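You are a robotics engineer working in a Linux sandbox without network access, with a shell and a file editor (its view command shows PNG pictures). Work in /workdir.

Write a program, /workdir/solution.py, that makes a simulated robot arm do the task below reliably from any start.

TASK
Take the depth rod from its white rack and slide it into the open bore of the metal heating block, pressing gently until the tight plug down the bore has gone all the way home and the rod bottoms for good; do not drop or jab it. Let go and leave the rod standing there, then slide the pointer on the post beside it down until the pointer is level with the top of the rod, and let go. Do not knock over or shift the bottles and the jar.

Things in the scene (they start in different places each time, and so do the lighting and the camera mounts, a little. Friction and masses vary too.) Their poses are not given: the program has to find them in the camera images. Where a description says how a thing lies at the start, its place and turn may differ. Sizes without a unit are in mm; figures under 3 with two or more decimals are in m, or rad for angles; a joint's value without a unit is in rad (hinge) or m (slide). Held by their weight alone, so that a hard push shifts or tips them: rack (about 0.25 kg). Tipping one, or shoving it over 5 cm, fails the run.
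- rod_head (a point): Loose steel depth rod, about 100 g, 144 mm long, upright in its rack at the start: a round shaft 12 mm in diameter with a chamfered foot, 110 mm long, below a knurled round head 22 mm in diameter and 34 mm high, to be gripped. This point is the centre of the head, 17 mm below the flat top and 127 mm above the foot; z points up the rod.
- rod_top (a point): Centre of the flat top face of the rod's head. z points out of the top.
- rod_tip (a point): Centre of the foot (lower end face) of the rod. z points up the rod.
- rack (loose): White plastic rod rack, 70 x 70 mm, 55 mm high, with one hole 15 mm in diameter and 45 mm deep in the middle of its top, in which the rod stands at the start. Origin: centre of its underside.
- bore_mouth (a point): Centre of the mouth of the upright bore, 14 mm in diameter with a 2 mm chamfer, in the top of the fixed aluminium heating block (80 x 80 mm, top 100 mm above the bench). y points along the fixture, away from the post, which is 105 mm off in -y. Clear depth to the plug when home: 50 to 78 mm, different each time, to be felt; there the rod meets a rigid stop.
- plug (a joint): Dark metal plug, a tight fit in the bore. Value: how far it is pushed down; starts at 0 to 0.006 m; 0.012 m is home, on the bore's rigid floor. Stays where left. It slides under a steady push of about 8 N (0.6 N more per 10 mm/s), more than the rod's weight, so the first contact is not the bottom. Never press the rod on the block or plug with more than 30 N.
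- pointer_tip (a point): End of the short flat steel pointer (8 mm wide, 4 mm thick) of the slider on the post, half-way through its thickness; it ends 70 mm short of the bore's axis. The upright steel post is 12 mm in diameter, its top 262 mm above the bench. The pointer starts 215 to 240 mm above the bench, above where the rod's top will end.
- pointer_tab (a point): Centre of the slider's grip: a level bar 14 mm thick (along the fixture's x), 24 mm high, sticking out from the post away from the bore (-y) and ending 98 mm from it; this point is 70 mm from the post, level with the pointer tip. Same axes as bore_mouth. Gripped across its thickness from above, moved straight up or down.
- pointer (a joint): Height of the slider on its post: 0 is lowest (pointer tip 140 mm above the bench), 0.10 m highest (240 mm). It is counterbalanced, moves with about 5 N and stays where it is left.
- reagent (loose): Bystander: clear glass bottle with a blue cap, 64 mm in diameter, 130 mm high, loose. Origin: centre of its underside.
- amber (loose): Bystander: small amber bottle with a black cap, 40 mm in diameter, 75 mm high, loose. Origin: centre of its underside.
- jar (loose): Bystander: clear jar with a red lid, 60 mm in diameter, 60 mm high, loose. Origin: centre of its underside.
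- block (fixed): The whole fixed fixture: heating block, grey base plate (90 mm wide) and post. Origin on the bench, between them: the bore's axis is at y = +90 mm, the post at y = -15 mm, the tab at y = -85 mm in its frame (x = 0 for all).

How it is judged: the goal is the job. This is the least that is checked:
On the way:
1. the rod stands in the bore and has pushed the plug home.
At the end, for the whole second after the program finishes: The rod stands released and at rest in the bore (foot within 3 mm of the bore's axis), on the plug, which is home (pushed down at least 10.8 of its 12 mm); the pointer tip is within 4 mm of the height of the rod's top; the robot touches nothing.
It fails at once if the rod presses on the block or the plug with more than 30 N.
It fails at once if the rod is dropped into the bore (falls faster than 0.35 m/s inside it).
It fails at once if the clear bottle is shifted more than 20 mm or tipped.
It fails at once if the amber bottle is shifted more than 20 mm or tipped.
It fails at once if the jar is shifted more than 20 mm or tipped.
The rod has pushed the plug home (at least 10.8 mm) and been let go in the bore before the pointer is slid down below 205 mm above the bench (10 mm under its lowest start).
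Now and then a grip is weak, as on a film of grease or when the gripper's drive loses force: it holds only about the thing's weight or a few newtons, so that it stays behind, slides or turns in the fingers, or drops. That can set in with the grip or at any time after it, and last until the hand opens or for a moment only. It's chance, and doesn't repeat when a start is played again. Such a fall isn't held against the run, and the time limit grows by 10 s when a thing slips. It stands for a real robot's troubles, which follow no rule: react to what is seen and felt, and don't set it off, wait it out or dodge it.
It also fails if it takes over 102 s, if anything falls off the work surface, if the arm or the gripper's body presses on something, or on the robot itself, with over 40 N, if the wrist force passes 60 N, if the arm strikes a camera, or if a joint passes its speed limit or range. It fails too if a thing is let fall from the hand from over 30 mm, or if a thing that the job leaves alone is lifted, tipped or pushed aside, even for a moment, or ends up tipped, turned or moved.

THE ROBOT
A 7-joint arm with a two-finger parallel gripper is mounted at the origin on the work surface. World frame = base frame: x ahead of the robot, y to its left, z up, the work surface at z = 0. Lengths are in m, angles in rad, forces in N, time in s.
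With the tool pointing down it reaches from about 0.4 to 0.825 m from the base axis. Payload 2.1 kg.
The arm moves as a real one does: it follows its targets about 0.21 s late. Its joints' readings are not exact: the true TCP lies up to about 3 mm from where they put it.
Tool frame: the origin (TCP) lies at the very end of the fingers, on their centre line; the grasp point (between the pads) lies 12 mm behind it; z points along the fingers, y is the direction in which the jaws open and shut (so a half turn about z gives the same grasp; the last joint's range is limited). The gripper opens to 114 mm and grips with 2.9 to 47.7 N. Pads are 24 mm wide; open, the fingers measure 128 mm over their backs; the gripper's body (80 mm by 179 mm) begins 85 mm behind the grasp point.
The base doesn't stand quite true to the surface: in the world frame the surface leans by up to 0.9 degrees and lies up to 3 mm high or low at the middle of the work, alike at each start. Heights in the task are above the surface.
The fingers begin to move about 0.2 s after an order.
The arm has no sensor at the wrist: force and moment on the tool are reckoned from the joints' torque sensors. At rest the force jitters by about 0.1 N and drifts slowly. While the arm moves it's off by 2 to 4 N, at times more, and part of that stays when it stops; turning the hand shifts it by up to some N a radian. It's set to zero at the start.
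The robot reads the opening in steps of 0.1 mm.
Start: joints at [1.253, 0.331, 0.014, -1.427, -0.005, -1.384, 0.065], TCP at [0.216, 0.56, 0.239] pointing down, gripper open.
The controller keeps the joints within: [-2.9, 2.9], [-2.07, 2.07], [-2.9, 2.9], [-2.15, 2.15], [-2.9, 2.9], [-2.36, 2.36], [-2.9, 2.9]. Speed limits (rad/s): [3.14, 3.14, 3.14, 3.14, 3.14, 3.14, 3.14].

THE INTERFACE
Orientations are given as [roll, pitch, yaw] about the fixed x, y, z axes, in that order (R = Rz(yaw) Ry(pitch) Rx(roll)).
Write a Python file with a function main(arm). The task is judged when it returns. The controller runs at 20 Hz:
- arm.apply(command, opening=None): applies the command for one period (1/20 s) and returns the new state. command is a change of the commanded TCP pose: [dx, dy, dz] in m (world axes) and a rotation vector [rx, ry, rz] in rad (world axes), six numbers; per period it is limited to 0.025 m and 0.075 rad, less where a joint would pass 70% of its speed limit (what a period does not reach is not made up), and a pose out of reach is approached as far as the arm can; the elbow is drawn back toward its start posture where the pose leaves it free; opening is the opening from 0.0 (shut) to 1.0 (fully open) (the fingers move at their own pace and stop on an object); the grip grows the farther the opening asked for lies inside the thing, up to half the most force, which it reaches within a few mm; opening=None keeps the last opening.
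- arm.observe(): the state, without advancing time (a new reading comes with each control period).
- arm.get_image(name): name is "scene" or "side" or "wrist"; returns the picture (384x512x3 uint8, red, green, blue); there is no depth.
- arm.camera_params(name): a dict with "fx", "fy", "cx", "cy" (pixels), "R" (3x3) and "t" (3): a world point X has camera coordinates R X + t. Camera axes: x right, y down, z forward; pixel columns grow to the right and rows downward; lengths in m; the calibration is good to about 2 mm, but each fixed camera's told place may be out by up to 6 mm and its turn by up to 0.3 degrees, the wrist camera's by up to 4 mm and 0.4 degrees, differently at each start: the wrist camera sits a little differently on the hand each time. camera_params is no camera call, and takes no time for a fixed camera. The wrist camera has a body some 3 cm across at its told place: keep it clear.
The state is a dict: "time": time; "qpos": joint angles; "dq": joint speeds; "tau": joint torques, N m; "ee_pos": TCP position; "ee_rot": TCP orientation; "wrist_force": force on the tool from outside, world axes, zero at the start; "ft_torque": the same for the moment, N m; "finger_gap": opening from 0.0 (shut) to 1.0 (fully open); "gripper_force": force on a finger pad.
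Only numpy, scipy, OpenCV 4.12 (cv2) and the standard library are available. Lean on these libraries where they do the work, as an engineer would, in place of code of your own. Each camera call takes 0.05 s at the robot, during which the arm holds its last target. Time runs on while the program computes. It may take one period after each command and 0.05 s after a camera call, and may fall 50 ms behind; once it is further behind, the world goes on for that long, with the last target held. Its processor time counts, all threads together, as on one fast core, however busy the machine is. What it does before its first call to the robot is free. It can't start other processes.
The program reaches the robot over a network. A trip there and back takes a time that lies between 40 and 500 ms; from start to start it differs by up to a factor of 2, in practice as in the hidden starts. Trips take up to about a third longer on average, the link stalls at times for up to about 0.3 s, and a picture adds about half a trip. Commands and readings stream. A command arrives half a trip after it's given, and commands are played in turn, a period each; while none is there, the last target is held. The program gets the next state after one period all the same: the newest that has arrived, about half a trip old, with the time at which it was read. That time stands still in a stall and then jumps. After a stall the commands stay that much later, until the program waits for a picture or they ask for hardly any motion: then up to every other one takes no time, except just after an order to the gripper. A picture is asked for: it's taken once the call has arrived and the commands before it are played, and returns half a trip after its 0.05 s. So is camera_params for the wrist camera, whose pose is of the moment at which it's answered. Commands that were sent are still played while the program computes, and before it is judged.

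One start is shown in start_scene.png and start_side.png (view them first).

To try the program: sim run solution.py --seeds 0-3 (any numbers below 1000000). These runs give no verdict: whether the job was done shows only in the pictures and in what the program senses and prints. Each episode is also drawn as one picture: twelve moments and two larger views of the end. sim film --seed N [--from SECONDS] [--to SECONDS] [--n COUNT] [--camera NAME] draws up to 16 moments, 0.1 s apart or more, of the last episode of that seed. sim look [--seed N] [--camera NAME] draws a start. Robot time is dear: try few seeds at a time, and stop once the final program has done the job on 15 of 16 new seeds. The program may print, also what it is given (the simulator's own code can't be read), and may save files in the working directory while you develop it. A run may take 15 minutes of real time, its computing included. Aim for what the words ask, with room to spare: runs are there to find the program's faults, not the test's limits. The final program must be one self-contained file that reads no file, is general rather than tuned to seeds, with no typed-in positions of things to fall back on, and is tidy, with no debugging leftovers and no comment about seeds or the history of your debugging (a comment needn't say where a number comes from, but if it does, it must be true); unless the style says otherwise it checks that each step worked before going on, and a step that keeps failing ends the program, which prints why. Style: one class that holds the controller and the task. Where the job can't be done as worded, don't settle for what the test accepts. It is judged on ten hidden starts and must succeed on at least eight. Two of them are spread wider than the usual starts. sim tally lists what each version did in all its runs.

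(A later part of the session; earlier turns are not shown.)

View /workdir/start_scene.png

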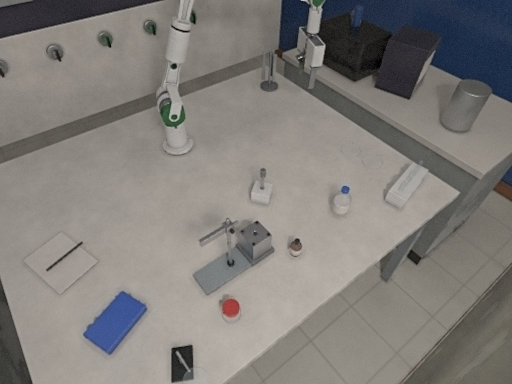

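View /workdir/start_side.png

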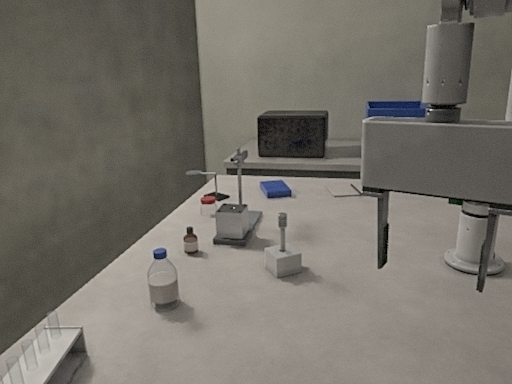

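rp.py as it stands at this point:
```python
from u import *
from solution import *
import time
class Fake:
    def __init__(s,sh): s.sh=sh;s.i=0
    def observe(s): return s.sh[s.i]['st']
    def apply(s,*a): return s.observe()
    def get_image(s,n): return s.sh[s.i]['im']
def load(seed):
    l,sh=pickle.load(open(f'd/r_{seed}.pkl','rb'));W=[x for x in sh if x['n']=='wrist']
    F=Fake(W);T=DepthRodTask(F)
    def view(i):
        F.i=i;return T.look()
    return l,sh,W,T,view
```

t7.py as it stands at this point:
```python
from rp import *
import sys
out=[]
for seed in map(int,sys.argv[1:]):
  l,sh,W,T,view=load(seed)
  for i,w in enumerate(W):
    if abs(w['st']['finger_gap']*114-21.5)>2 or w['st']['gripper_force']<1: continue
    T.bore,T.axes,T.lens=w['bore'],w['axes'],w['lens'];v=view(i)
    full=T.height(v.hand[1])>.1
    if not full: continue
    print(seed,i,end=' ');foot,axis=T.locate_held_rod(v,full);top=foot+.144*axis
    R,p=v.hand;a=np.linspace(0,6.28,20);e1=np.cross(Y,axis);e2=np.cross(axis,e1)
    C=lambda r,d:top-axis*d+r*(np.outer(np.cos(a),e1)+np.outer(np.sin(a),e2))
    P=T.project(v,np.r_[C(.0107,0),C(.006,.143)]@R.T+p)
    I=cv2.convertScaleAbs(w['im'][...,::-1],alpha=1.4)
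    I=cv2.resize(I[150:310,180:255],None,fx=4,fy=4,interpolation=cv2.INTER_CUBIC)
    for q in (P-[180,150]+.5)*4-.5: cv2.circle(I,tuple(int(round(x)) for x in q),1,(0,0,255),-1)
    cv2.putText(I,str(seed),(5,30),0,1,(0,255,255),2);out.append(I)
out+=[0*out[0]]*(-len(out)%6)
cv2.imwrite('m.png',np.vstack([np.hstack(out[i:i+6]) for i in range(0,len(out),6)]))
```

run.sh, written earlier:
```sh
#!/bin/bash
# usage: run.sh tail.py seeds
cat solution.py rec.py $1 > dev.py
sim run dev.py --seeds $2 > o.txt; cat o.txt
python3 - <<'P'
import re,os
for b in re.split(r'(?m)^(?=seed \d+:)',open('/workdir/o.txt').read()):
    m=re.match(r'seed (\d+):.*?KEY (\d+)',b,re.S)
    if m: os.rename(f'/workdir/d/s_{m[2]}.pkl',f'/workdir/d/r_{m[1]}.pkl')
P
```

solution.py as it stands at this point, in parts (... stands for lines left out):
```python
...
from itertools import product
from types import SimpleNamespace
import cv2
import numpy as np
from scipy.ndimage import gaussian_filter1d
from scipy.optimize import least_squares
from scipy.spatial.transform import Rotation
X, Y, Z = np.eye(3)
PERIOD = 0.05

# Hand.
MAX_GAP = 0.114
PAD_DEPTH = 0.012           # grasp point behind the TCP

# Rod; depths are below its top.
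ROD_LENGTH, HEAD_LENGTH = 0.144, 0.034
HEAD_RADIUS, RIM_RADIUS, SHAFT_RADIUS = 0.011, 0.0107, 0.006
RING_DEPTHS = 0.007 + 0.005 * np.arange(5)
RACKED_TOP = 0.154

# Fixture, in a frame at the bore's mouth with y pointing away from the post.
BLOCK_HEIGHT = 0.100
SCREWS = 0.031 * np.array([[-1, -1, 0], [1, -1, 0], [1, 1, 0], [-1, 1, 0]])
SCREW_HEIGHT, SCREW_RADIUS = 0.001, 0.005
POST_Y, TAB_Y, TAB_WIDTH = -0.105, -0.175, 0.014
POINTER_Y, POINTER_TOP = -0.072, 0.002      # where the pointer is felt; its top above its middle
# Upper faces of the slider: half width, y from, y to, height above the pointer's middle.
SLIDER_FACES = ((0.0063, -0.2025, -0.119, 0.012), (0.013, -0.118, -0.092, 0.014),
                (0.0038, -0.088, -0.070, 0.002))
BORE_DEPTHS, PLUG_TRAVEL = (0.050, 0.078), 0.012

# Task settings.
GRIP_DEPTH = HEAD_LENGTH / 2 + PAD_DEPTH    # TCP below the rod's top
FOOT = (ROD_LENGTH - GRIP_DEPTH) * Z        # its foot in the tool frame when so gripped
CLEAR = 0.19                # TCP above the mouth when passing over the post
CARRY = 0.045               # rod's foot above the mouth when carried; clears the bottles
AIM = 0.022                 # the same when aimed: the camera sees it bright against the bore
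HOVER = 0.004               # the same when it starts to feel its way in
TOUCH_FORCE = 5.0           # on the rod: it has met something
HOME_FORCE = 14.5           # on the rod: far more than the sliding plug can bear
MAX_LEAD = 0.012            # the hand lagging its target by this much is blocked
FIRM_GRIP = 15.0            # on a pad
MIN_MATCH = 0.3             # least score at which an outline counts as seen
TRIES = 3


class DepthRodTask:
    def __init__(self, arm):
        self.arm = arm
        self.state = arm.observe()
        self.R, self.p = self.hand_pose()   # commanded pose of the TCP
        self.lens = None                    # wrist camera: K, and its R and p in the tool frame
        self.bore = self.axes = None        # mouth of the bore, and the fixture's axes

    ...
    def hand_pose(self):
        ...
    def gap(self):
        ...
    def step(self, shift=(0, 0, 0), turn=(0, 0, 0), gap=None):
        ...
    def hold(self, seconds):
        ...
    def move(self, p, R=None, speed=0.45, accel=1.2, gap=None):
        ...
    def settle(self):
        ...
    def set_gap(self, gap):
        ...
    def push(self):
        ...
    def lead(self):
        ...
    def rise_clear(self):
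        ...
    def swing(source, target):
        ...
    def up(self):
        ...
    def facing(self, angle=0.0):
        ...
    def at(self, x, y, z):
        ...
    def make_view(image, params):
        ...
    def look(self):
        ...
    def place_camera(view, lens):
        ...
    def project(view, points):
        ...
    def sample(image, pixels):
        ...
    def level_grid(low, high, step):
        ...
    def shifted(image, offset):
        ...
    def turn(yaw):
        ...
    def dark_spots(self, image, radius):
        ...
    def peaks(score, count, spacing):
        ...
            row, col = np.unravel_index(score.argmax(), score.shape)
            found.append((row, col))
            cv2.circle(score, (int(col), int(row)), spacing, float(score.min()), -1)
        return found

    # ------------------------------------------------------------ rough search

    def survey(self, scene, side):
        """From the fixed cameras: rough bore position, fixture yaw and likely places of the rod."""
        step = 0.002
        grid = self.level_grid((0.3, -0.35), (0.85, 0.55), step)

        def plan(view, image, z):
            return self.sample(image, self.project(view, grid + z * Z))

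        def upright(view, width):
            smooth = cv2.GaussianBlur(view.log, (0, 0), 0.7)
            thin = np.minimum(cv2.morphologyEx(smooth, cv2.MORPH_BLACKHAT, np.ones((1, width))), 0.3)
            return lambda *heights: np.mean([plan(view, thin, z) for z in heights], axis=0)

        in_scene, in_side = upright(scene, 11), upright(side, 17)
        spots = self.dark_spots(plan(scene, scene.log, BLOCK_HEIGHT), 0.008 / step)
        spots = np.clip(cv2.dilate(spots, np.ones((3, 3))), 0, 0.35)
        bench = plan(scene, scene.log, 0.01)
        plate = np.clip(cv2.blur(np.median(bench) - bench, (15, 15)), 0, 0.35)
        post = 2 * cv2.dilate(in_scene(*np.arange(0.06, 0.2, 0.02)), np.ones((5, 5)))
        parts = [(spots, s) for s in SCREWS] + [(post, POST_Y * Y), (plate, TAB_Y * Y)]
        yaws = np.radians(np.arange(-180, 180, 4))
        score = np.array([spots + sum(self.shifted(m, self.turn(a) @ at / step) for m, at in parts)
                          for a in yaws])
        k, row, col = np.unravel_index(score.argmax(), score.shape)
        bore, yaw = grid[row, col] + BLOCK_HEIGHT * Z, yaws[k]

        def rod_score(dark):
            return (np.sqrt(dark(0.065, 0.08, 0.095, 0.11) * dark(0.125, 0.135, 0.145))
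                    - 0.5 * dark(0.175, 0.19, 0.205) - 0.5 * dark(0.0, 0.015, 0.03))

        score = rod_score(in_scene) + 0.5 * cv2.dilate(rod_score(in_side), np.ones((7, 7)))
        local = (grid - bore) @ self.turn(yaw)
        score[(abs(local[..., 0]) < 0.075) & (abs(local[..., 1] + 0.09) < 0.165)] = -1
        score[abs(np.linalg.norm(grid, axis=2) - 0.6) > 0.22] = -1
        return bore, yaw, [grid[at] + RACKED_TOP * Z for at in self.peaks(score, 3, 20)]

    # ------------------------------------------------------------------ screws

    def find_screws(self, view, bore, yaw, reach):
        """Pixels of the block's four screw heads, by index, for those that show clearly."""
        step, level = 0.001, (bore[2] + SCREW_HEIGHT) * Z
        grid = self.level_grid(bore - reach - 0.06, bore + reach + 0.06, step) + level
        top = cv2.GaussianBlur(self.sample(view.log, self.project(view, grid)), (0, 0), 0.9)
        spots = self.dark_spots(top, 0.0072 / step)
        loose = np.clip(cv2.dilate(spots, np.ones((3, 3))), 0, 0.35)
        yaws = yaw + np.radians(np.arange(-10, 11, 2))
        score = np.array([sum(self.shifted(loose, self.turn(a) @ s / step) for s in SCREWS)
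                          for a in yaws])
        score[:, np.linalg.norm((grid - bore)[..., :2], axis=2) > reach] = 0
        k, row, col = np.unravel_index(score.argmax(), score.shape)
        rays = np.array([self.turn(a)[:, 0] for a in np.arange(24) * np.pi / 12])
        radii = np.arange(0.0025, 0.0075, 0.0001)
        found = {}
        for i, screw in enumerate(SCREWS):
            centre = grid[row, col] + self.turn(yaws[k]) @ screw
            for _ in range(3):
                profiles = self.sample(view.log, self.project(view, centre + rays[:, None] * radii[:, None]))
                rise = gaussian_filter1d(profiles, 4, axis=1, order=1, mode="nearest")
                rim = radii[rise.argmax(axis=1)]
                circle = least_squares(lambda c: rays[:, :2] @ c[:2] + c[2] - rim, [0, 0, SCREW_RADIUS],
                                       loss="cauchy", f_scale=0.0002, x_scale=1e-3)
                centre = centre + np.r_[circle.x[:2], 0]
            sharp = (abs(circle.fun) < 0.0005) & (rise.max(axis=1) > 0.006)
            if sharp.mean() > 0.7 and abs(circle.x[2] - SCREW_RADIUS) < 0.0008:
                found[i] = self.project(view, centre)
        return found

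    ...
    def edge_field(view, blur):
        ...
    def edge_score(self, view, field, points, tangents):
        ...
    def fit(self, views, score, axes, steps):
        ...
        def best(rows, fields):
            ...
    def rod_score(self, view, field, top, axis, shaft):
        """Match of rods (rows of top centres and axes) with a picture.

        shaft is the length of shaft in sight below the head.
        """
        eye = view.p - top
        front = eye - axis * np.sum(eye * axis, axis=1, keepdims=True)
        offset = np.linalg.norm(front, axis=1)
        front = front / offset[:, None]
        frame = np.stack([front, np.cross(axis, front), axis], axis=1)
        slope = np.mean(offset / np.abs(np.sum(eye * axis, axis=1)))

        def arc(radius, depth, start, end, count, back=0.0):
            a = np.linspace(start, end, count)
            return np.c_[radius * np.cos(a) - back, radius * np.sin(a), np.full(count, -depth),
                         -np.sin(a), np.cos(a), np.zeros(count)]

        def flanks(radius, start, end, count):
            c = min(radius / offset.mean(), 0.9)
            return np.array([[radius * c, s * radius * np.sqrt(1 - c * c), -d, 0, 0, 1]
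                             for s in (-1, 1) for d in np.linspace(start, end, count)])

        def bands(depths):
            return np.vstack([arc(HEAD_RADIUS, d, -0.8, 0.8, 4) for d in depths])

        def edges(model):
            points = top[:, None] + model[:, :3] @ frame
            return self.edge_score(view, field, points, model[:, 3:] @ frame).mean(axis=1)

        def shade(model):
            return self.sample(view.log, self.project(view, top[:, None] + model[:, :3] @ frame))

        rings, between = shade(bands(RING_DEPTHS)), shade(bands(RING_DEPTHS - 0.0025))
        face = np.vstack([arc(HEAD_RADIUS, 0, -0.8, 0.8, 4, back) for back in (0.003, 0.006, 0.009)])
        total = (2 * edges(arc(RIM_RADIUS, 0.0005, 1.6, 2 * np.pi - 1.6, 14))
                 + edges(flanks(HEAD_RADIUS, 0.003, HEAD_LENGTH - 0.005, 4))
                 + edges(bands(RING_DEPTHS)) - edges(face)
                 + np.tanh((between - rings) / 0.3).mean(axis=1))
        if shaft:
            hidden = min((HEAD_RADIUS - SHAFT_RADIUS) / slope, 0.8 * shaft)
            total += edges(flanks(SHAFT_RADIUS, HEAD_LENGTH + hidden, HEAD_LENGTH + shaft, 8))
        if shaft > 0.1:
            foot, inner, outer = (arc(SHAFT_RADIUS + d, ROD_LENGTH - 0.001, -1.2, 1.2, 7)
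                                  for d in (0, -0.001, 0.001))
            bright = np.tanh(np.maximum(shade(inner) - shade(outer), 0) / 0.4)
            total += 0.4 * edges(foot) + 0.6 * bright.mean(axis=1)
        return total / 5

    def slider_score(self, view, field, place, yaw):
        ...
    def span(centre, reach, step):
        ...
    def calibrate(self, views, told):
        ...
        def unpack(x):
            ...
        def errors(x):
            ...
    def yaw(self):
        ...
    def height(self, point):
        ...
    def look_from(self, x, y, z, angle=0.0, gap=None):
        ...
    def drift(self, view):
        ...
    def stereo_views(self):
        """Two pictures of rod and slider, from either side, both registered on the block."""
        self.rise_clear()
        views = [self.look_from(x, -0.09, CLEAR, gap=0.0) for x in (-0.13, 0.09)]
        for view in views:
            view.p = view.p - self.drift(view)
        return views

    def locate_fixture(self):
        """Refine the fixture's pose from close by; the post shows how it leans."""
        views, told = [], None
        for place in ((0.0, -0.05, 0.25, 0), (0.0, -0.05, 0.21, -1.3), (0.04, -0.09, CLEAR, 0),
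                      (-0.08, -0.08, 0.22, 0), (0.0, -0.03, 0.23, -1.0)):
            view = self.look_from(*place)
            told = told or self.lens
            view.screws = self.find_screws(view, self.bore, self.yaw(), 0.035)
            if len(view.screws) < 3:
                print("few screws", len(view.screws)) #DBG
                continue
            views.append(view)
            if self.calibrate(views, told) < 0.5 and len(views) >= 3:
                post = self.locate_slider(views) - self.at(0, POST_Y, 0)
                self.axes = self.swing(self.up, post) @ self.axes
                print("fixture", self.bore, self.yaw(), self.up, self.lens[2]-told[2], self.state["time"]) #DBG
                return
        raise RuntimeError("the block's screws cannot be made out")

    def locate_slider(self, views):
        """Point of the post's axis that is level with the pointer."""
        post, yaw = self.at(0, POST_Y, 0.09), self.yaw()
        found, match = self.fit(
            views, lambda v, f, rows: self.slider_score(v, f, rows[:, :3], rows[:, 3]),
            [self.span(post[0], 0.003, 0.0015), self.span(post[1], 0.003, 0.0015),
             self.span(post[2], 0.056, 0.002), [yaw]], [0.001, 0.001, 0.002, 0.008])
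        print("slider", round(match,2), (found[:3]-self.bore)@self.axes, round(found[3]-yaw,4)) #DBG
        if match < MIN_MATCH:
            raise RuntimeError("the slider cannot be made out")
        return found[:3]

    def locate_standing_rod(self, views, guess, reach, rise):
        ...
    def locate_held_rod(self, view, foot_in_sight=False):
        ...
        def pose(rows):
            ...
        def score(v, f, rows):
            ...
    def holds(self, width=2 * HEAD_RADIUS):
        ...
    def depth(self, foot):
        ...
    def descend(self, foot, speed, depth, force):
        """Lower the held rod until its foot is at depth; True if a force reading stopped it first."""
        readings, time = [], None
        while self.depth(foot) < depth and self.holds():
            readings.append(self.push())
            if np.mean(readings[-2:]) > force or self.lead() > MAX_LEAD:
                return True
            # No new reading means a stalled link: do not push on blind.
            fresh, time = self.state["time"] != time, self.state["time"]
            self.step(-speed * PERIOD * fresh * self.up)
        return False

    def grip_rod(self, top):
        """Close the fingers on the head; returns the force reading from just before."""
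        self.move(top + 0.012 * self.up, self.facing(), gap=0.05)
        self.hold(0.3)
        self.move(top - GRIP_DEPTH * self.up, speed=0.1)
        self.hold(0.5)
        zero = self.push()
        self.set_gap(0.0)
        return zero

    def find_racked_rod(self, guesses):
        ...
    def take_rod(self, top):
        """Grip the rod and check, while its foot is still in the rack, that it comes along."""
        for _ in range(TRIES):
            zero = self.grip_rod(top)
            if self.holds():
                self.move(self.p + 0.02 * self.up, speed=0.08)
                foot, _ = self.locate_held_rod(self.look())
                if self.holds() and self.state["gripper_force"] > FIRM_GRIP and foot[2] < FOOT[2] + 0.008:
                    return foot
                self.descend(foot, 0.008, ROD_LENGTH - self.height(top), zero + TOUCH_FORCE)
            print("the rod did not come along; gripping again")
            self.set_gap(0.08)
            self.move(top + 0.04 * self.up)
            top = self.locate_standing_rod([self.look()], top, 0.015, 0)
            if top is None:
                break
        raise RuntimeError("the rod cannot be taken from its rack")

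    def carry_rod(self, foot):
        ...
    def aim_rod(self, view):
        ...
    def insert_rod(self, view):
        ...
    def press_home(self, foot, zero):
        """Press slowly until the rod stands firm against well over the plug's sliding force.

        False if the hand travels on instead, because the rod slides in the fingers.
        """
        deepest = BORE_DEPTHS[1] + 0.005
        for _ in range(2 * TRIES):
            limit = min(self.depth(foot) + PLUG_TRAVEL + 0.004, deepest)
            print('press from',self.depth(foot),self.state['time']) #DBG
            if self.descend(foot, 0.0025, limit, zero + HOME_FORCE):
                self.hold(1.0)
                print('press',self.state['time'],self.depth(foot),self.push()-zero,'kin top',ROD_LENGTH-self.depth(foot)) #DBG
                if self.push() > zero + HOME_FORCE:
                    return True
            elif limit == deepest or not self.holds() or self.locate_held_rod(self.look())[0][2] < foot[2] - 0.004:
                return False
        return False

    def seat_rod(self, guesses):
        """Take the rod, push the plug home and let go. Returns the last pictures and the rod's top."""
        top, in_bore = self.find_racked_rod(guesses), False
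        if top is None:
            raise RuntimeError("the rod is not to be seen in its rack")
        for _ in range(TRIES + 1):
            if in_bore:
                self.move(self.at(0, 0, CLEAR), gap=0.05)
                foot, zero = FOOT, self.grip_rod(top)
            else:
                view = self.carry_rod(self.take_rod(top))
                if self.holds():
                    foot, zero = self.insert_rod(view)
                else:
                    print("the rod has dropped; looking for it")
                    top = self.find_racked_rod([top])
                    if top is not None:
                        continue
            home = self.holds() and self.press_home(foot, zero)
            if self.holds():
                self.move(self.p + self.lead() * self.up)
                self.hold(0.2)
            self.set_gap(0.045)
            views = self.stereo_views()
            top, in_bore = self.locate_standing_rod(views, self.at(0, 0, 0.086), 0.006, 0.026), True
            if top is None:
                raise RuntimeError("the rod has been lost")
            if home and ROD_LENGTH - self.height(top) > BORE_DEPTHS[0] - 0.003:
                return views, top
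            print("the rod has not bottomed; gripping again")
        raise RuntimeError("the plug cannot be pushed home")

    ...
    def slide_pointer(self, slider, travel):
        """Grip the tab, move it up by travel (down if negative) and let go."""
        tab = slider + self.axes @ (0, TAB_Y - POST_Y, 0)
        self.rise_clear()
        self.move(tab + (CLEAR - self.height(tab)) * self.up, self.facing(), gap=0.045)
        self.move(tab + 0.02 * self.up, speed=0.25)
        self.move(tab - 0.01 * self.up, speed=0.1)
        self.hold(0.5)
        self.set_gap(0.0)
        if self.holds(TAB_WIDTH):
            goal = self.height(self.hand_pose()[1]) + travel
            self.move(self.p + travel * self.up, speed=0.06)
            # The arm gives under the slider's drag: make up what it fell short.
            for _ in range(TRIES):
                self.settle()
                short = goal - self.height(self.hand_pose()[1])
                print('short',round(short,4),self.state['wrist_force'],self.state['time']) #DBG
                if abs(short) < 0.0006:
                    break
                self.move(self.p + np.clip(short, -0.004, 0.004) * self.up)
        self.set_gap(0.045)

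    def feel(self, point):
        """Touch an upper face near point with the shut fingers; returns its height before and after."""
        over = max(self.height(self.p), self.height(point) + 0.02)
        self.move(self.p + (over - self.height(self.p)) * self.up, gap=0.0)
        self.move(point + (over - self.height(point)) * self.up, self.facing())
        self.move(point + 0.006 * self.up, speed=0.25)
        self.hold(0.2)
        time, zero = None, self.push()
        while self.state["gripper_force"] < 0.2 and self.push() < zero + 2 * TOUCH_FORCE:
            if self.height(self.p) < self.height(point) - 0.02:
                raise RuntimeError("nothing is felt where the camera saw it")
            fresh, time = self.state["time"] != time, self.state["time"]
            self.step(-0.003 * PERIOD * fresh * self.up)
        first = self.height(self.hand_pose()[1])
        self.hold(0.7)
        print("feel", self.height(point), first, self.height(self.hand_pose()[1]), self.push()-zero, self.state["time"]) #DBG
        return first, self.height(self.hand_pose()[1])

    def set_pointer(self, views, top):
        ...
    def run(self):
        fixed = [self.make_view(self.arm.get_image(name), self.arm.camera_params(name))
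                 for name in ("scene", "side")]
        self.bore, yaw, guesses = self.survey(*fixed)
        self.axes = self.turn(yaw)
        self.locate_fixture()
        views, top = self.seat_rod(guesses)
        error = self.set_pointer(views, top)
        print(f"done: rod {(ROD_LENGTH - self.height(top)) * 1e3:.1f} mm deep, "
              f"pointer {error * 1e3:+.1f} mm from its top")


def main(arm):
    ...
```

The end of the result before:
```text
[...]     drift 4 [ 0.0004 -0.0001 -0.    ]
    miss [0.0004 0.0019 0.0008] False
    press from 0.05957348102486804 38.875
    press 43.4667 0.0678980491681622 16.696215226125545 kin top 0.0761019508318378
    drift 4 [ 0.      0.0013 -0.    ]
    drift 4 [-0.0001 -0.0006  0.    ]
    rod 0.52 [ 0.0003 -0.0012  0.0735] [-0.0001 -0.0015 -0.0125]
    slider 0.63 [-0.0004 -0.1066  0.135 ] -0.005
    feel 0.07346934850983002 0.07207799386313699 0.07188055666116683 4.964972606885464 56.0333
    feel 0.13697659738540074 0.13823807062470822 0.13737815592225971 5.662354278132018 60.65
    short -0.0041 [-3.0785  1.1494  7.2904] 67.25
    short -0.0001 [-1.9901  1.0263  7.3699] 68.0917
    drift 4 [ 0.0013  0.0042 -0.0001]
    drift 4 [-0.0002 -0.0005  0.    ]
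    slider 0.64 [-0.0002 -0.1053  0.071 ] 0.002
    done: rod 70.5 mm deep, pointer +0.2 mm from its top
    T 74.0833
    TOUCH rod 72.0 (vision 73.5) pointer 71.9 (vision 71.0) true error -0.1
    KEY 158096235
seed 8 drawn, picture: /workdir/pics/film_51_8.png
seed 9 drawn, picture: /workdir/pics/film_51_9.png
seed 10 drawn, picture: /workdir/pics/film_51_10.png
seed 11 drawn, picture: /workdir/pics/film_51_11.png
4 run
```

```bash
cd /workdir; cat > t10.py <<'E'
from rp import *
import sys
out=[]
for seed in map(int,sys.argv[1:]):
  l,sh,W,T,view=load(seed)
  i=[i for i,w in enumerate(W) if abs(w['st']['finger_gap']*114-80)<2][0];w=W[i]
  T.bore,T.axes,T.lens=w['bore'],w['axes'],w['lens'];v=view(i);g=v.hand[1]-.04*Z
  top=T.locate_standing_rod([v],g,.027,0)
  for d in ((.08,.05,0),(-.08,.06,0),(0,.1,0)): T.locate_standing_rod([v],g+d,.027,0)
  t=np.linspace(0,6.28,20);I=cv2.resize(w['im'][140:260,180:290,::-1],None,fx=4,fy=4,interpolation=cv2.INTER_CUBIC)
  for q in (T.project(v,top+.0107*np.c_[np.cos(t),np.sin(t),0*t])-[180,140]+.5)*4-.5: cv2.circle(I,tuple(int(round(x)) for x in q),1,(0,0,255),-1)
  cv2.putText(I,str(seed),(5,30),0,1,(0,255,255),2);out.append(cv2.convertScaleAbs(I,alpha=1.3))
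out+=[0*out[0]]*(-len(out)%4)
cv2.imwrite('m.png',np.vstack([np.hstack(out[i:i+4]) for i in range(0,len(out),4)]))
E
python3 t10.py 4 5 6 7 8 9 10 11 | cut -c1-9 | paste - - - -
```

View /workdir/m.png

```text
rod 0.52 	rod 0.15 	rod 0.04 	rod 0.06 
rod 0.58 	rod 0.1 [	rod 0.04 	rod 0.05 
rod 0.65 	rod 0.18 	rod 0.03 	rod 0.05 
rod 0.65 	rod 0.13 	rod 0.05 	rod 0.06 
rod 0.49 	rod 0.06 	rod 0.04 	rod 0.12 
rod 0.49 	rod 0.11 	rod 0.04 	rod 0.11 
rod 0.74 	rod 0.11 	rod 0.03 	rod 0.05 
rod 0.38 	rod 0.18 	rod 0.05 	rod 0.13
```

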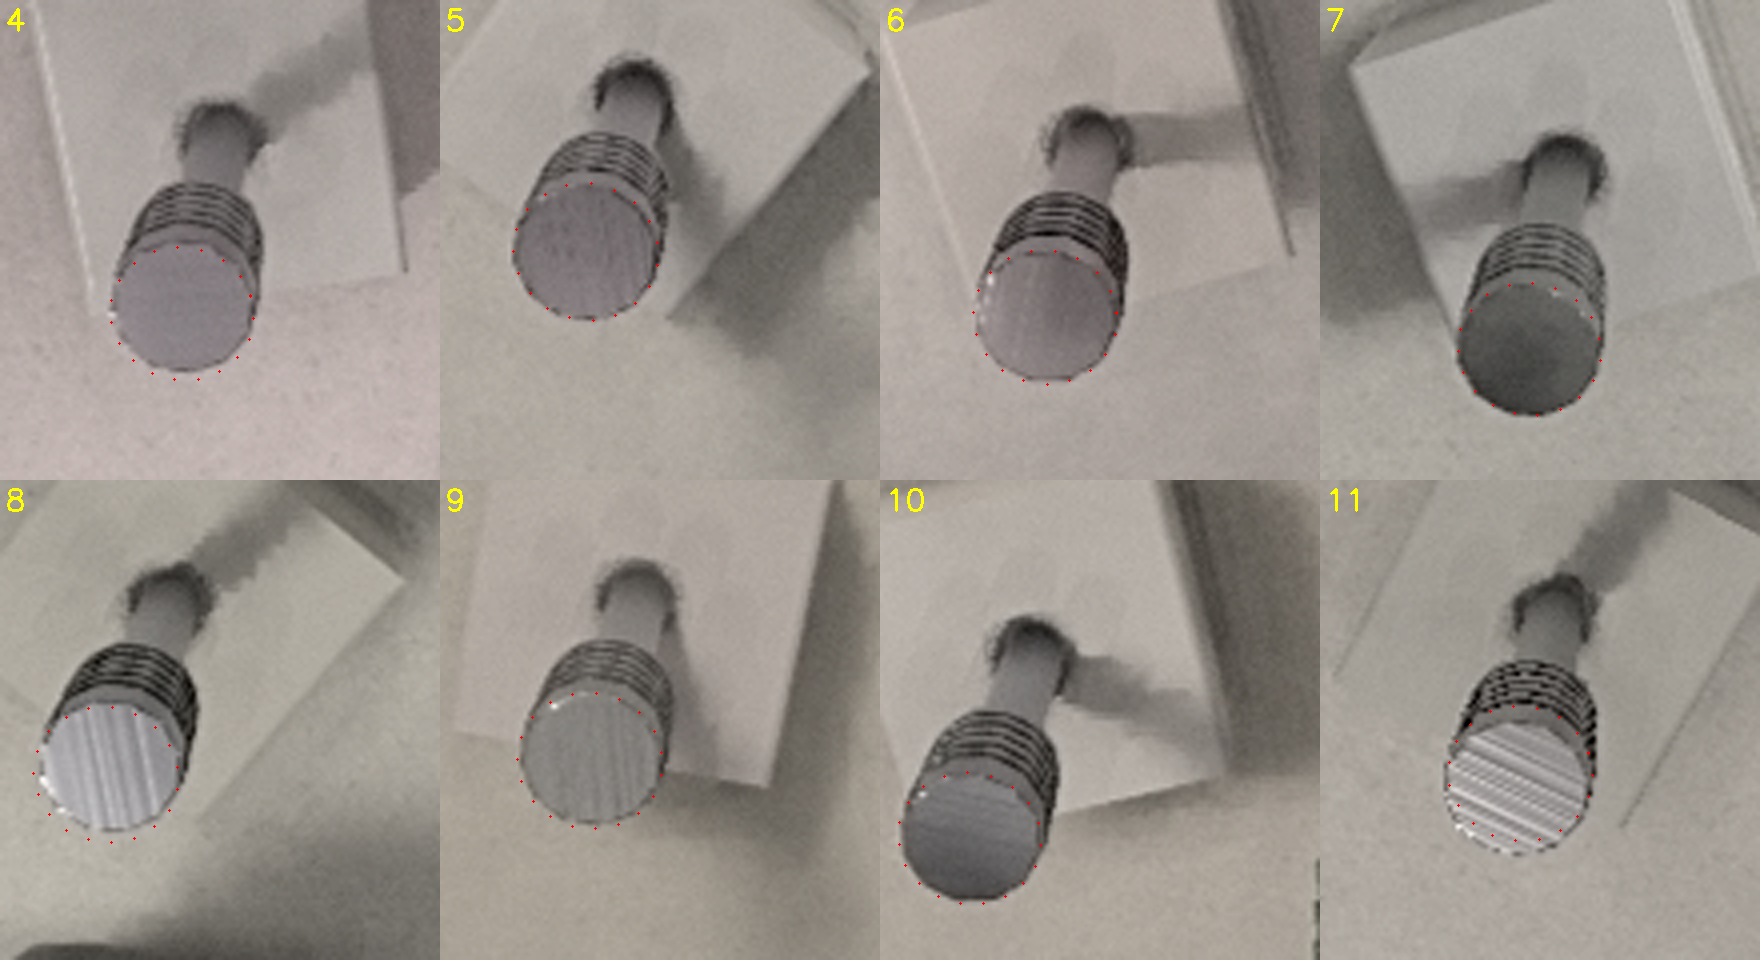

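```bash
cd /workdir; cat > t11.py <<'E'
from rp import *
import sys,solution
for seed in (4,5,6,7,8,9,10,11):
  l,sh,W,T,view=load(seed)
  for kind in (0,1):
    if kind==0:i=[i for i,w in enumerate(W) if abs(w['st']['finger_gap']*114-80)<2][0]
    else:i=[i for i,w in enumerate(W) if w['st']['gripper_force']>15][-1]
    w=W[i];T.bore,T.axes,T.lens=w['bore'],w['axes'],w['lens'];v=view(i)
    import io,contextlib
    with contextlib.redirect_stdout(io.StringIO()):
      if kind==0: top=T.locate_standing_rod([v],v.hand[1]-.04*Z,.027,0)
      else: f,a=T.locate_held_rod(v,True);top=v.hand[1]+v.hand[0]@(f+.144*a)
    F=T.edge_field(v,.7);rows=top+np.array(list(product(T.span(0,.004,.0002),T.span(0,.004,.0002),[0])))@T.axes.T
    sc=T.rod_score(v,F,rows,np.tile(T.up,(len(rows),1)),.03)
    t=np.linspace(0,6.28,40);b=[]
    for r in (.0101,.0104,.0107,.011):
      e=T.edge_score(v,F,rows[:,None]+r*np.c_[np.cos(t),np.sin(t),0*t],np.c_[-np.sin(t),np.cos(t),0*t][None]).mean(1);b.append((e.max(),r,e.argmax()))
    e,r,k=max(b);c=rows[k]
    fr=v.p-c;a0=np.arctan2(fr[1],fr[0]);a,d=np.meshgrid(np.linspace(-.6,.6,30)+a0,np.arange(.002,.04,.0001))
    pr=T.sample(v.grey,T.project(v,c+.011*np.dstack([np.cos(a),np.sin(a),0*a])-d[...,None]*T.up)).mean(1)
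    print(seed,kind,'global',((rows[sc.argmax()]-top)@T.axes*1e3)[:2].round(1),sc.max().round(2),'rim',((c-top)@T.axes*1e3)[:2].round(1),r,[float(round(d[i,0]*1e3,1)) for i in range(3,len(pr)-3) if pr[i]==pr[max(i-15,0):i+15].min()])
E
python3 t11.py
```

```text
4 0 global [0.2 1.4] 0.54 rim [0.6 2.2] 0.011 [4.5, 9.2, 14.2, 19.4, 23.9]
4 1 global [ 0.  -0.2] 0.42 rim [-0.4 -0.6] 0.011 [8.6, 13.5, 18.1, 22.8, 27.5]
5 0 global [-0.6 -1.2] 0.58 rim [0.2 0.4] 0.011 [5.6, 10.6, 15.2, 21.0, 24.9]
5 1 global [-0.   0.2] 0.5 rim [-0.6  0. ] 0.0104 [8.0, 12.9, 18.1, 23.3, 28.0, 38.0]
6 0 global [0. 0.] 0.65 rim [0.4 1. ] 0.011 [4.2, 9.7, 14.1, 19.2, 24.1]
6 1 global [0. 0.] 0.62 rim [-1.  -0.2] 0.0104 [8.2, 13.3, 18.3, 23.4, 28.4, 34.6, 37.5]
7 0 global [0. 0.] 0.65 rim [0.2 1. ] 0.011 [4.2, 8.8, 13.8, 18.9, 24.0]
7 1 global [0. 0.] 0.5 rim [-0.8 -0.8] 0.0101 [2.6, 9.0, 14.1, 19.0, 24.4, 29.5]
8 0 global [0. 0.] 0.49 rim [2. 3.] 0.0107 [6.1, 10.6, 16.1]
8 1 global [0.4 0.2] 0.52 rim [ 0.2 -0.4] 0.0104 [7.9, 13.0, 18.3, 23.4, 28.5, 33.3, 36.0]
9 0 global [0. 0.] 0.49 rim [0.4 1. ] 0.011 [4.5, 9.1, 13.8, 18.8, 22.7]
9 1 global [ 0.  -0.2] 0.45 rim [-0.8  0.2] 0.0101 [6.9, 11.8, 16.7, 21.5, 26.4, 32.5, 37.6]
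10 0 global [0. 0.] 0.74 rim [0.8 1.4] 0.011 [3.4, 7.7, 13.0, 17.9, 23.0]
10 1 global [-0.   0.4] 0.45 rim [-0.2 -0.2] 0.0104 [8.2, 13.4, 18.5, 23.7, 28.8, 36.1]
11 0 global [-0.6 -1.6] 0.42 rim [ 0.4 -0.2] 0.011 [6.5, 12.0, 16.7, 21.8, 29.5]
11 1 global [-1.   0.4] 0.35 rim [-1.   0.2] 0.0101 [6.5, 11.3, 16.3, 21.2, 26.0, 30.6, 34.2, 39.4]
```

```bash
cd /workdir; python3 - <<'E'
s=open('solution.py').read()
a=s.index("        rings, between =");b=s.index("        if shaft:\n")
s=s[:a]+'''        def far_rim(radius):
            return arc(radius, 0.0005, 1.6, 2 * np.pi - 1.6, 14)

        # The far rim has plain ground outside it; the ringed band is darker than the strip above it.
        rings, between = shade(bands(RING_DEPTHS)), shade(bands(RING_DEPTHS - 0.0025))
        strip = shade(bands((0.002, 0.004))).mean(axis=1)
        face = np.vstack([arc(HEAD_RADIUS, 0, -0.8, 0.8, 4, back) for back in (0.003, 0.006, 0.009)])
        total = (2.5 * edges(far_rim(RIM_RADIUS)) - 1.5 * edges(far_rim(RIM_RADIUS + 0.002))
                 + edges(flanks(HEAD_RADIUS, 0.003, HEAD_LENGTH - 0.005, 4))
                 + edges(bands(RING_DEPTHS)) - 0.7 * edges(face)
                 + 0.5 * np.tanh((between - rings) / 0.3).mean(axis=1)
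                 + 0.5 * np.tanh((strip - rings.mean(axis=1)) / 0.3))
'''+s[b:]
s=s.replace("RING_DEPTHS = 0.007 +","RING_DEPTHS = 0.0075 +")
open('solution.py','w').write(s)
E
python3 t10.py 4 5 6 7 8 9 10 11 | cut -c1-9 | paste - - - -; cp m.png m1.png; python3 t7.py 4 5 6 7 8 9 10 11
cat > t12.py <<'E'
from rp import *
import sys
for seed in map(int,sys.argv[1:]):
  l,sh,W,T,view=load(seed)
  idx=[i for i in range(len(W)-1) if np.linalg.norm(W[i]['st']['ee_pos']-W[i+1]['st']['ee_pos'])>.005]+[len(W)-1]
  T.bore,T.axes,T.lens=W[-1]['bore'],W[-1]['axes'],W[-1]['lens'];print('seed',seed)
  for a in (idx[-4:-2],idx[-2:]):
    V=[view(i) for i in a]
    for v in V: v.p=v.p-T.drift(v)
    T.locate_standing_rod(V,T.at(0,0,.086),.006,.026)
E
python3 t12.py 2 3 4 5 6 7 8 9 10 11 | grep -v drift | cut -c1-36 | paste - - -
```

View /workdir/m1.png

```text
rod 0.59 	rod 0.13 	rod 0.05 	rod 0.05 
rod 0.68 	rod 0.1 [	rod 0.03 	rod 0.05 
rod 0.74 	rod 0.21 	rod 0.04 	rod 0.06 
rod 0.68 	rod 0.12 	rod 0.05 	rod 0.06 
rod 0.56 	rod 0.09 	rod 0.05 	rod 0.12 
rod 0.6 [	rod 0.11 	rod 0.04 	rod 0.12 
rod 0.82 	rod 0.1 [	rod 0.04 	rod 0.05 
rod 0.48 	rod 0.15 	rod 0.05 	rod 0.12 
4 7 held 0.59 [ 0.0003 -0.0256 -0.008  -0.0094] [0.0012 0.0016 0.1184] 23.3
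4 8 held 0.6 [-0.0003 -0.026  -0.024  -0.0244] [0.0035 0.0033 0.1179] 25.2
4 9 held 0.6 [ 0.0003 -0.0257 -0.013  -0.0069] [0.0019 0.0013 0.1182] 26.6
5 9 held 0.71 [-0.0002 -0.0262 -0.007  -0.0013] [ 0.001  -0.      0.1177] 30.9
5 10 held 0.78 [-0.0001 -0.0262 -0.006  -0.0006] [ 0.0009 -0.      0.1177] 32.9
6 7 held 0.79 [ 0.001  -0.0287 -0.001   0.0031] [0.0001 0.0006 0.1152] 24.3
6 8 held 0.85 [ 0.0006 -0.0284 -0.     -0.0031] [0.     0.0011 0.1156] 26.4
7 8 held 0.69 [ 0.0001 -0.0285 -0.007   0.0031] [ 0.001  -0.0004  0.1155] 24.1
7 9 held 0.74 [ 0.0001 -0.0281  0.003   0.0012] [-0.0004 -0.0001  0.1159] 26.1
8 7 held 0.76 [-0.0016 -0.0255 -0.004  -0.0156] [0.0006 0.0007 0.1185] 24.1
8 8 held 0.81 [-0.0016 -0.0262 -0.009  -0.015 ] [0.0013 0.0006 0.1177] 25.9
9 7 held 0.61 [ 0.0008 -0.0286  0.001   0.0013] [-0.0001  0.0006  0.1154] 22.9
9 8 held 0.6 [ 0.0008 -0.0287 -0.004  -0.0019] [0.0006 0.001  0.1152] 23.3
9 9 held 0.62 [ 0.0008 -0.0284  0.011   0.0019] [-0.0016  0.0005  0.1156] 25.0
10 7 held 0.71 [ 0.0006 -0.0255 -0.016   0.0087] [ 0.0023 -0.0007  0.1185] 26.3
10 8 held 0.74 [ 0.0005 -0.0255 -0.017   0.0062] [ 0.0024 -0.0004  0.1185] 28.2
11 7 held 0.5 [ 0.0003 -0.0391 -0.     -0.0044] [0.     0.0009 0.1049] 25.9
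11 8 held 0.58 [ 0.0008 -0.038   0.01    0.0025] [-0.0014  0.0004  0.106 ] 27.5
seed 2	rod 0.57 [0.0007 0.0013 0.09  ] [0.0	rod 0.59 [0.0007 0.0012 0.0903] [0.0
seed 3	rod 0.58 [0.0021 0.0018 0.0818] [ 0.	rod 0.56 [0.0023 0.0019 0.0818] [ 0.
seed 4	rod 0.52 [-0.0004 -0.001   0.079 ] [	rod 0.52 [-0.0013 -0.0012  0.0817] [
seed 5	rod 0.57 [0.0005 0.0003 0.089 ] [0.0	rod 0.57 [0.0004 0.0004 0.089 ] [0.0
seed 6	rod 0.5 [-0.0001 -0.0003  0.0817] [-	rod 0.51 [-0.     -0.0007  0.0815] [
seed 7	rod 0.56 [ 0.0006 -0.0001  0.0775] [	rod 0.57 [0.0007 0.     0.0775] [ 0.
seed 8	rod 0.6 [-0.001   0.0004  0.0715] [-	rod 0.59 [-0.0005  0.0006  0.072 ] [
seed 9	rod 0.59 [ 0.0008 -0.0001  0.0905] [	rod 0.57 [ 0.0007 -0.0001  0.0908] [
seed 10	rod 0.51 [0.001  0.0007 0.076 ] [ 0.	rod 0.5 [0.0011 0.0009 0.0758] [ 0.0
seed 11	rod 0.54 [-0.001  -0.0015  0.074 ] [	rod 0.52 [-0.0004 -0.0009  0.0755] [
```

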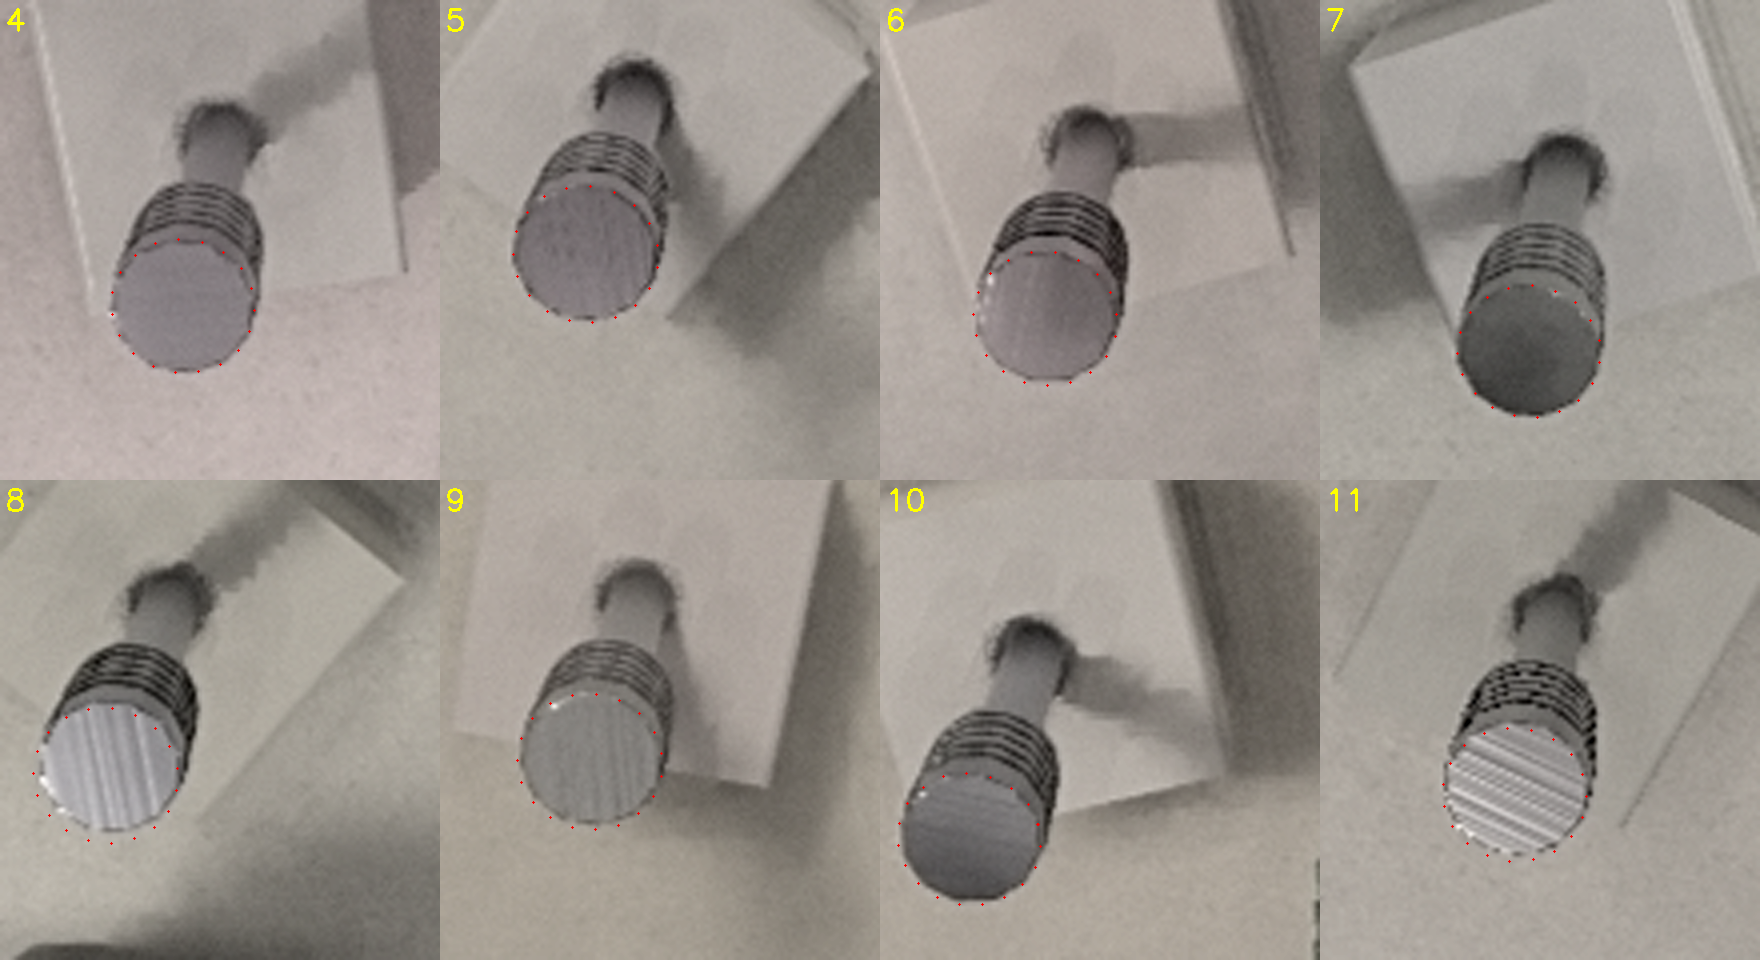

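```bash
cd /workdir; python3 - <<'E'
s=open('solution.py').read()
def rep(a,b):
    global s
    assert s.count(a)==1,a
    s=s.replace(a,b)
rep("0.011, 0.0107, 0.006","0.011, 0.0106, 0.006")
rep("RIM_RADIUS + 0.002))","RIM_RADIUS + 0.0025))")
rep('''"""Close the fingers on the head; returns the force reading from just before."""''','''"""Close the fingers on the head; returns the rod's foot and the force reading from just before."""''')
rep('''        self.hold(0.5)
        zero = self.push()
        self.set_gap(0.0)
        return zero''','''        foot, _ = self.locate_held_rod(self.look())
        zero = self.push()
        self.set_gap(0.0)
        return foot, zero''')
rep("            zero = self.grip_rod(top)\n","            before, zero = self.grip_rod(top)\n")
rep("foot[2] < FOOT[2] + 0.008","foot[2] < before[2] + 0.007")
rep("foot, zero = FOOT, self.grip_rod(top)","foot, zero = self.grip_rod(top)")
rep("FOOT = (ROD_LENGTH - GRIP_DEPTH) * Z        # its foot in the tool frame when so gripped\n","")
rep('''            if np.mean(readings[-2:]) > force or self.lead() > MAX_LEAD:
                return True
''','''            if np.mean(readings[-2:]) > force:
                return True
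            if self.lead() > MAX_LEAD:
                raise RuntimeError("the arm does not follow")
''')
rep("MAX_LEAD = 0.012 ","MAX_LEAD = 0.025 ")
rep("BORE_DEPTHS[1] + 0.005","BORE_DEPTHS[1] + 0.008")
rep("BORE_DEPTHS[0] - 0.003","BORE_DEPTHS[0] - 0.007")
rep("self.move(point + 0.006 * self.up","self.move(point + 0.005 * self.up")
rep('''        k, row, col = np.unravel_index(score.argmax(), score.shape)
        bore, yaw = grid[row, col] + BLOCK_HEIGHT * Z, yaws[k]
''','''        fixtures = [(grid[at] + BLOCK_HEIGHT * Z, yaws[score.argmax(axis=0)[at]])
                    for at in self.peaks(score.max(axis=0), 3, 15)]
''')
a=s.index("        score = rod_score(in_scene)");b=s.index("    # ------------------------------------------------------------------ screws")
s=s[:a]+'''        self.locate_fixture(fixtures)
        score = rod_score(in_scene) + 0.5 * cv2.dilate(rod_score(in_side), np.ones((7, 7)))
@@
'''+s[b:]
# split the survey in two
a=s.index("    def survey(");b=s.index("    # ------------------------------------------------------------------ screws")
s=s[:a]+'''    def plan(self, view, image, z):
        """A picture (or a map drawn over it) resampled on the work area at height z."""
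        return self.sample(image, self.project(view, self.area + z * Z))

    def uprights(self, view, width):
        """Function of some heights: map of where a dark upright, under width pixels wide, spans them."""
        smooth = cv2.GaussianBlur(view.log, (0, 0), 0.7)
        thin = np.minimum(cv2.morphologyEx(smooth, cv2.MORPH_BLACKHAT, np.ones((1, width))), 0.3)
        return lambda *heights: np.mean([self.plan(view, thin, z) for z in heights], axis=0)

    def guess_fixture(self, scene):
        """Likeliest mouths and yaws: five dark spots on the block, with post and base plate beside it."""
        spots = self.dark_spots(self.plan(scene, scene.log, BLOCK_HEIGHT), 0.008 / AREA_STEP)
        spots = np.clip(cv2.dilate(spots, np.ones((3, 3))), 0, 0.35)
        bench = self.plan(scene, scene.log, 0.01)
        plate = np.clip(cv2.blur(np.median(bench) - bench, (15, 15)), 0, 0.35)
        post = 2 * cv2.dilate(self.uprights(scene, 11)(*np.arange(0.06, 0.2, 0.02)), np.ones((5, 5)))
        parts = [(spots, s) for s in SCREWS] + [(post, POST_Y * Y), (plate, TAB_Y * Y)]
        yaws = np.radians(np.arange(-180, 180, 4))
        score = np.array([spots + sum(self.shifted(m, self.turn(a) @ at / AREA_STEP) for m, at in parts)
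                          for a in yaws])
        return [(self.area[row, col] + BLOCK_HEIGHT * Z, yaws[score[:, row, col].argmax()])
                for row, col in self.peaks(score.max(axis=0), TRIES, 15)]

    def guess_rod(self, scene, side):
        """Likeliest places of the racked rod's top: a dark upright of its height, off the fixture."""
        def likeness(dark):
            return (np.sqrt(dark(0.065, 0.08, 0.095, 0.11) * dark(0.125, 0.135, 0.145))
                    - 0.5 * dark(0.175, 0.19, 0.205) - 0.5 * dark(0.0, 0.015, 0.03))

        score = (likeness(self.uprights(scene, 11))
                 + 0.5 * cv2.dilate(likeness(self.uprights(side, 17)), np.ones((7, 7))))
        local = (self.area - self.bore) @ self.axes
        score[(abs(local[..., 0]) < 0.09) & (abs(local[..., 1] + 0.09) < 0.165)] = -1
        score[abs(np.linalg.norm(self.area, axis=2) - 0.6) > 0.23] = -1    # out of reach
        return [self.area[at] + RACKED_TOP * Z for at in self.peaks(score, TRIES, 20)]

'''+s[b:]
rep('''        self.bore = self.axes = None ''','''        self.area = self.level_grid(*WORK_AREA, AREA_STEP)
        self.bore = self.axes = None ''')
rep("GRIP_DEPTH = HEAD","WORK_AREA, AREA_STEP = ((0.3, -0.35), (0.85, 0.55)), 0.002    # searched in the fixed cameras\nGRIP_DEPTH = HEAD")
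a=s.index("    def locate_fixture(");b=s.index("    def locate_slider(")
s=s[:a]+'''    def locate_fixture(self, guesses):
        """Measure the fixture's pose from close by; the post shows how it leans."""
        told = None
        for self.bore, yaw in guesses:
            self.axes, views = self.turn(yaw), []
            for place in FIXTURE_VIEWS:
                view = self.look_from(*place)
                told = told or self.lens
                view.screws = self.find_screws(view, self.bore, self.yaw(), 0.035)
                if len(view.screws) < 3:
                    print("few screws", len(view.screws)) #DBG
                    if not views and len(view.screws) < 2:
                        break
                    continue
                views.append(view)
                if self.calibrate(views, told) < 0.5 and len(views) >= 3:
                    post = self.locate_slider(views) - self.at(0, POST_Y, 0)
                    self.axes = self.swing(self.up, post) @ self.axes
                    print("fixture", self.bore, self.yaw(), self.up, self.lens[2]-told[2], self.state["time"]) #DBG
                    return
        raise RuntimeError("the block's screws cannot be made out")

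'''+s[b:]
rep("TRIES = 3\n",'''TRIES = 3
# Places (x, y, z, turn of the hand) from which the fixture is viewed; the last two are spares.
FIXTURE_VIEWS = ((0.0, -0.05, 0.25, 0), (0.0, -0.05, 0.21, -1.3), (0.04, -0.09, CLEAR, 0),
                 (-0.08, -0.08, 0.22, 0), (0.0, -0.03, 0.23, -1.0))
''')
rep('''        fixed = [self.make_view(self.arm.get_image(name), self.arm.camera_params(name))
                 for name in ("scene", "side")]
        self.bore, yaw, guesses = self.survey(*fixed)
        self.axes = self.turn(yaw)
        self.locate_fixture()
        views, top = self.seat_rod(guesses)
''','''        scene, side = (self.make_view(self.arm.get_image(name), self.arm.camera_params(name))
                       for name in ("scene", "side"))
        self.locate_fixture(self.guess_fixture(scene))
        views, top = self.seat_rod(self.guess_rod(scene, side))
''')
open('solution.py','w').write(s)
E
cp solution.py src.py; sed -i 's/cat solution.py/cat src.py/' run.sh
cat > tail3.py <<'E'
np.set_printoptions(precision=4,suppress=True,linewidth=160)
MODE=open('/workdir/mode.txt').read().strip()
class Weak(DepthRodTask):
    done=set()
    def once(s,k):
        if k in MODE.split() and k not in s.done: s.done.add(k);print('INJECT',k,s.state['time']);return True
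    def press_home(s,f,z):
        if s.once('press'): s.step(gap=s.gap()+.0003)
        return super().press_home(f,z)
    def descend(s,f,v,d,F):
        if d==.025 and s.once('early'): s.step(gap=s.gap()+.0003)
        if d==.003 and s.once('miss'): s.move(s.p+.006*X);s.hold(.6)
        return super().descend(f,v,d,F)
    def set_gap(s,g):
        super().set_gap(g)
        if g==0 and s.holds(TAB_WIDTH) and s.once('tab'): s.step(gap=s.gap()+.0006);s.hold(.3)
    def carry_rod(s,f):
        if s.once('rack'): s.step(gap=.024);s.hold(.5);s.move(s.p+.04*Z);s.step(gap=0)
        return super().carry_rod(f)
def main(arm):
    r=Rec(arm);T=r.task=Weak(r)
    try: T.run()
    except RuntimeError as e: print('stopped',e)
    finally: r.save()
E
echo "press tab" > mode.txt; ./run.sh tail3.py 12 | grep -v drift;  echo "rack miss" > mode.txt; ./run.sh tail3.py 15 | grep -v drift
```

```text
seed 12: ran (94.95 s, 1.45 s of it while the program computed)
  peaks (forces smoothed over 0.04 s; joint_speed as a share of its limit): {'wrist_N': 17.83, 'joint_speed': 0.42}
  printed:
    slider 0.58 [ 0.     -0.1049  0.1243] -0.006
    fixture [0.5775 0.0218 0.1031] -0.21940237020918613 [0.0031 0.0134 0.9999] [-0.0014  0.0005  0.0011] 13.15
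    rod 0.63 [-0.1789  0.0766  0.054 ] [-0.0123  0.0063  0.    ]
    held 0.75 [ 0.0008 -0.0272 -0.001  -0.0037] [0.0001 0.0013 0.1167] 19.3
    held 0.55 [ 0.0009 -0.0279  0.      0.0106] [ 0.     -0.0007  0.1161] 22.0
    held 0.74 [ 0.0008 -0.0272 -0.      0.0012] [0.     0.0006 0.1167] 25.4
    miss [-0.0005 -0.0004 -0.022 ] False
    held 0.75 [ 0.0009 -0.0275 -0.004   0.    ] [0.0006 0.0009 0.1165] 27.3
    miss [ 0.0003 -0.0001 -0.    ] False
    INJECT press 38.325
    press from 0.054299384713517786 38.375
    held 0.62 [ 0.001  -0.0431 -0.025   0.0019] [0.0036 0.0007 0.1008] 44.8
    rod 0.59 [-0.0003 -0.0005  0.0865] [-0.0004 -0.0004  0.0005]
    the rod has not bottomed; gripping again
    held 0.89 [ 0.0008 -0.0271 -0.006   0.0006] [0.0009 0.0007 0.1169] 55.5
    press from 0.05946249178541348 56.4917
    press 61.6917 0.06369772605216938 17.316438089472765 kin top 0.08030227394783061
    rod 0.58 [-0.0006 -0.0002  0.0835] [-0.0006 -0.0001 -0.0025]
    slider 0.61 [ 0.0003 -0.1045  0.1253] 0.0
    feel 0.08349662983008356 0.08089330863344854 0.08073100548768354 6.413654126329263 74.4667
    feel 0.12725995172672783 0.12479617101613512 0.1238976345288855 4.70396263045166 79.9583
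    INJECT tab 83.9083
    short -0.0035 [-6.9069  2.3805  6.4473] 86.2167
    short -0.0001 [-7.4369  2.8204  6.7158] 87.0667
    slider 0.6 [ 0.0002 -0.1048  0.083 ] 0.001
    done: rod 60.5 mm deep, pointer -0.4 mm from its top
    KEY 159459300
seed 12 drawn, picture: /workdir/pics/film_52_12.png
1 run
seed 15: ran (35.71 s, 0.82 s of it while the program computed)
  peaks (forces smoothed over 0.04 s; joint_speed as a share of its limit): {'wrist_N': 1.58, 'joint_speed': 0.48}
  printed:
    slider 0.62 [ 0.0002 -0.104   0.1303] -0.006
    fixture [ 0.548  -0.0481  0.1032] -0.3135172131348144 [0.0065 0.0161 0.9998] [-0.0007  0.0028  0.0012] 12.5167
    rod 0.45 [ 0.2466 -0.1295  0.0536] [-0.029  -0.0125  0.    ]
    held 0.44 [-0.0021 -0.023  -0.002  -0.0281] [0.0003 0.002  0.1209] 18.4
    the rod did not come along; gripping again
    rod 0.44 [ 0.247  -0.131   0.0536] [-0.0001 -0.0015  0.    ]
    held 0.41 [-0.0001 -0.022  -0.032  -0.0413] [0.0046 0.0059 0.1218] 24.6
    the rod did not come along; gripping again
    rod 0.45 [ 0.2472 -0.1312  0.0536] [ 0.0001 -0.0003  0.    ]
    held 0.41 [-0.0004 -0.0209 -0.024   0.0044] [ 0.0035 -0.001   0.1231] 30.7
    the rod did not come along; gripping again
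    rod 0.44 [ 0.2474 -0.1315  0.0536] [ 0.0001 -0.0004  0.    ]
    stopped the rod cannot be taken from its rack
    KEY 157976584
seed 15 drawn, picture: /workdir/pics/film_53_15.png
1 run
```

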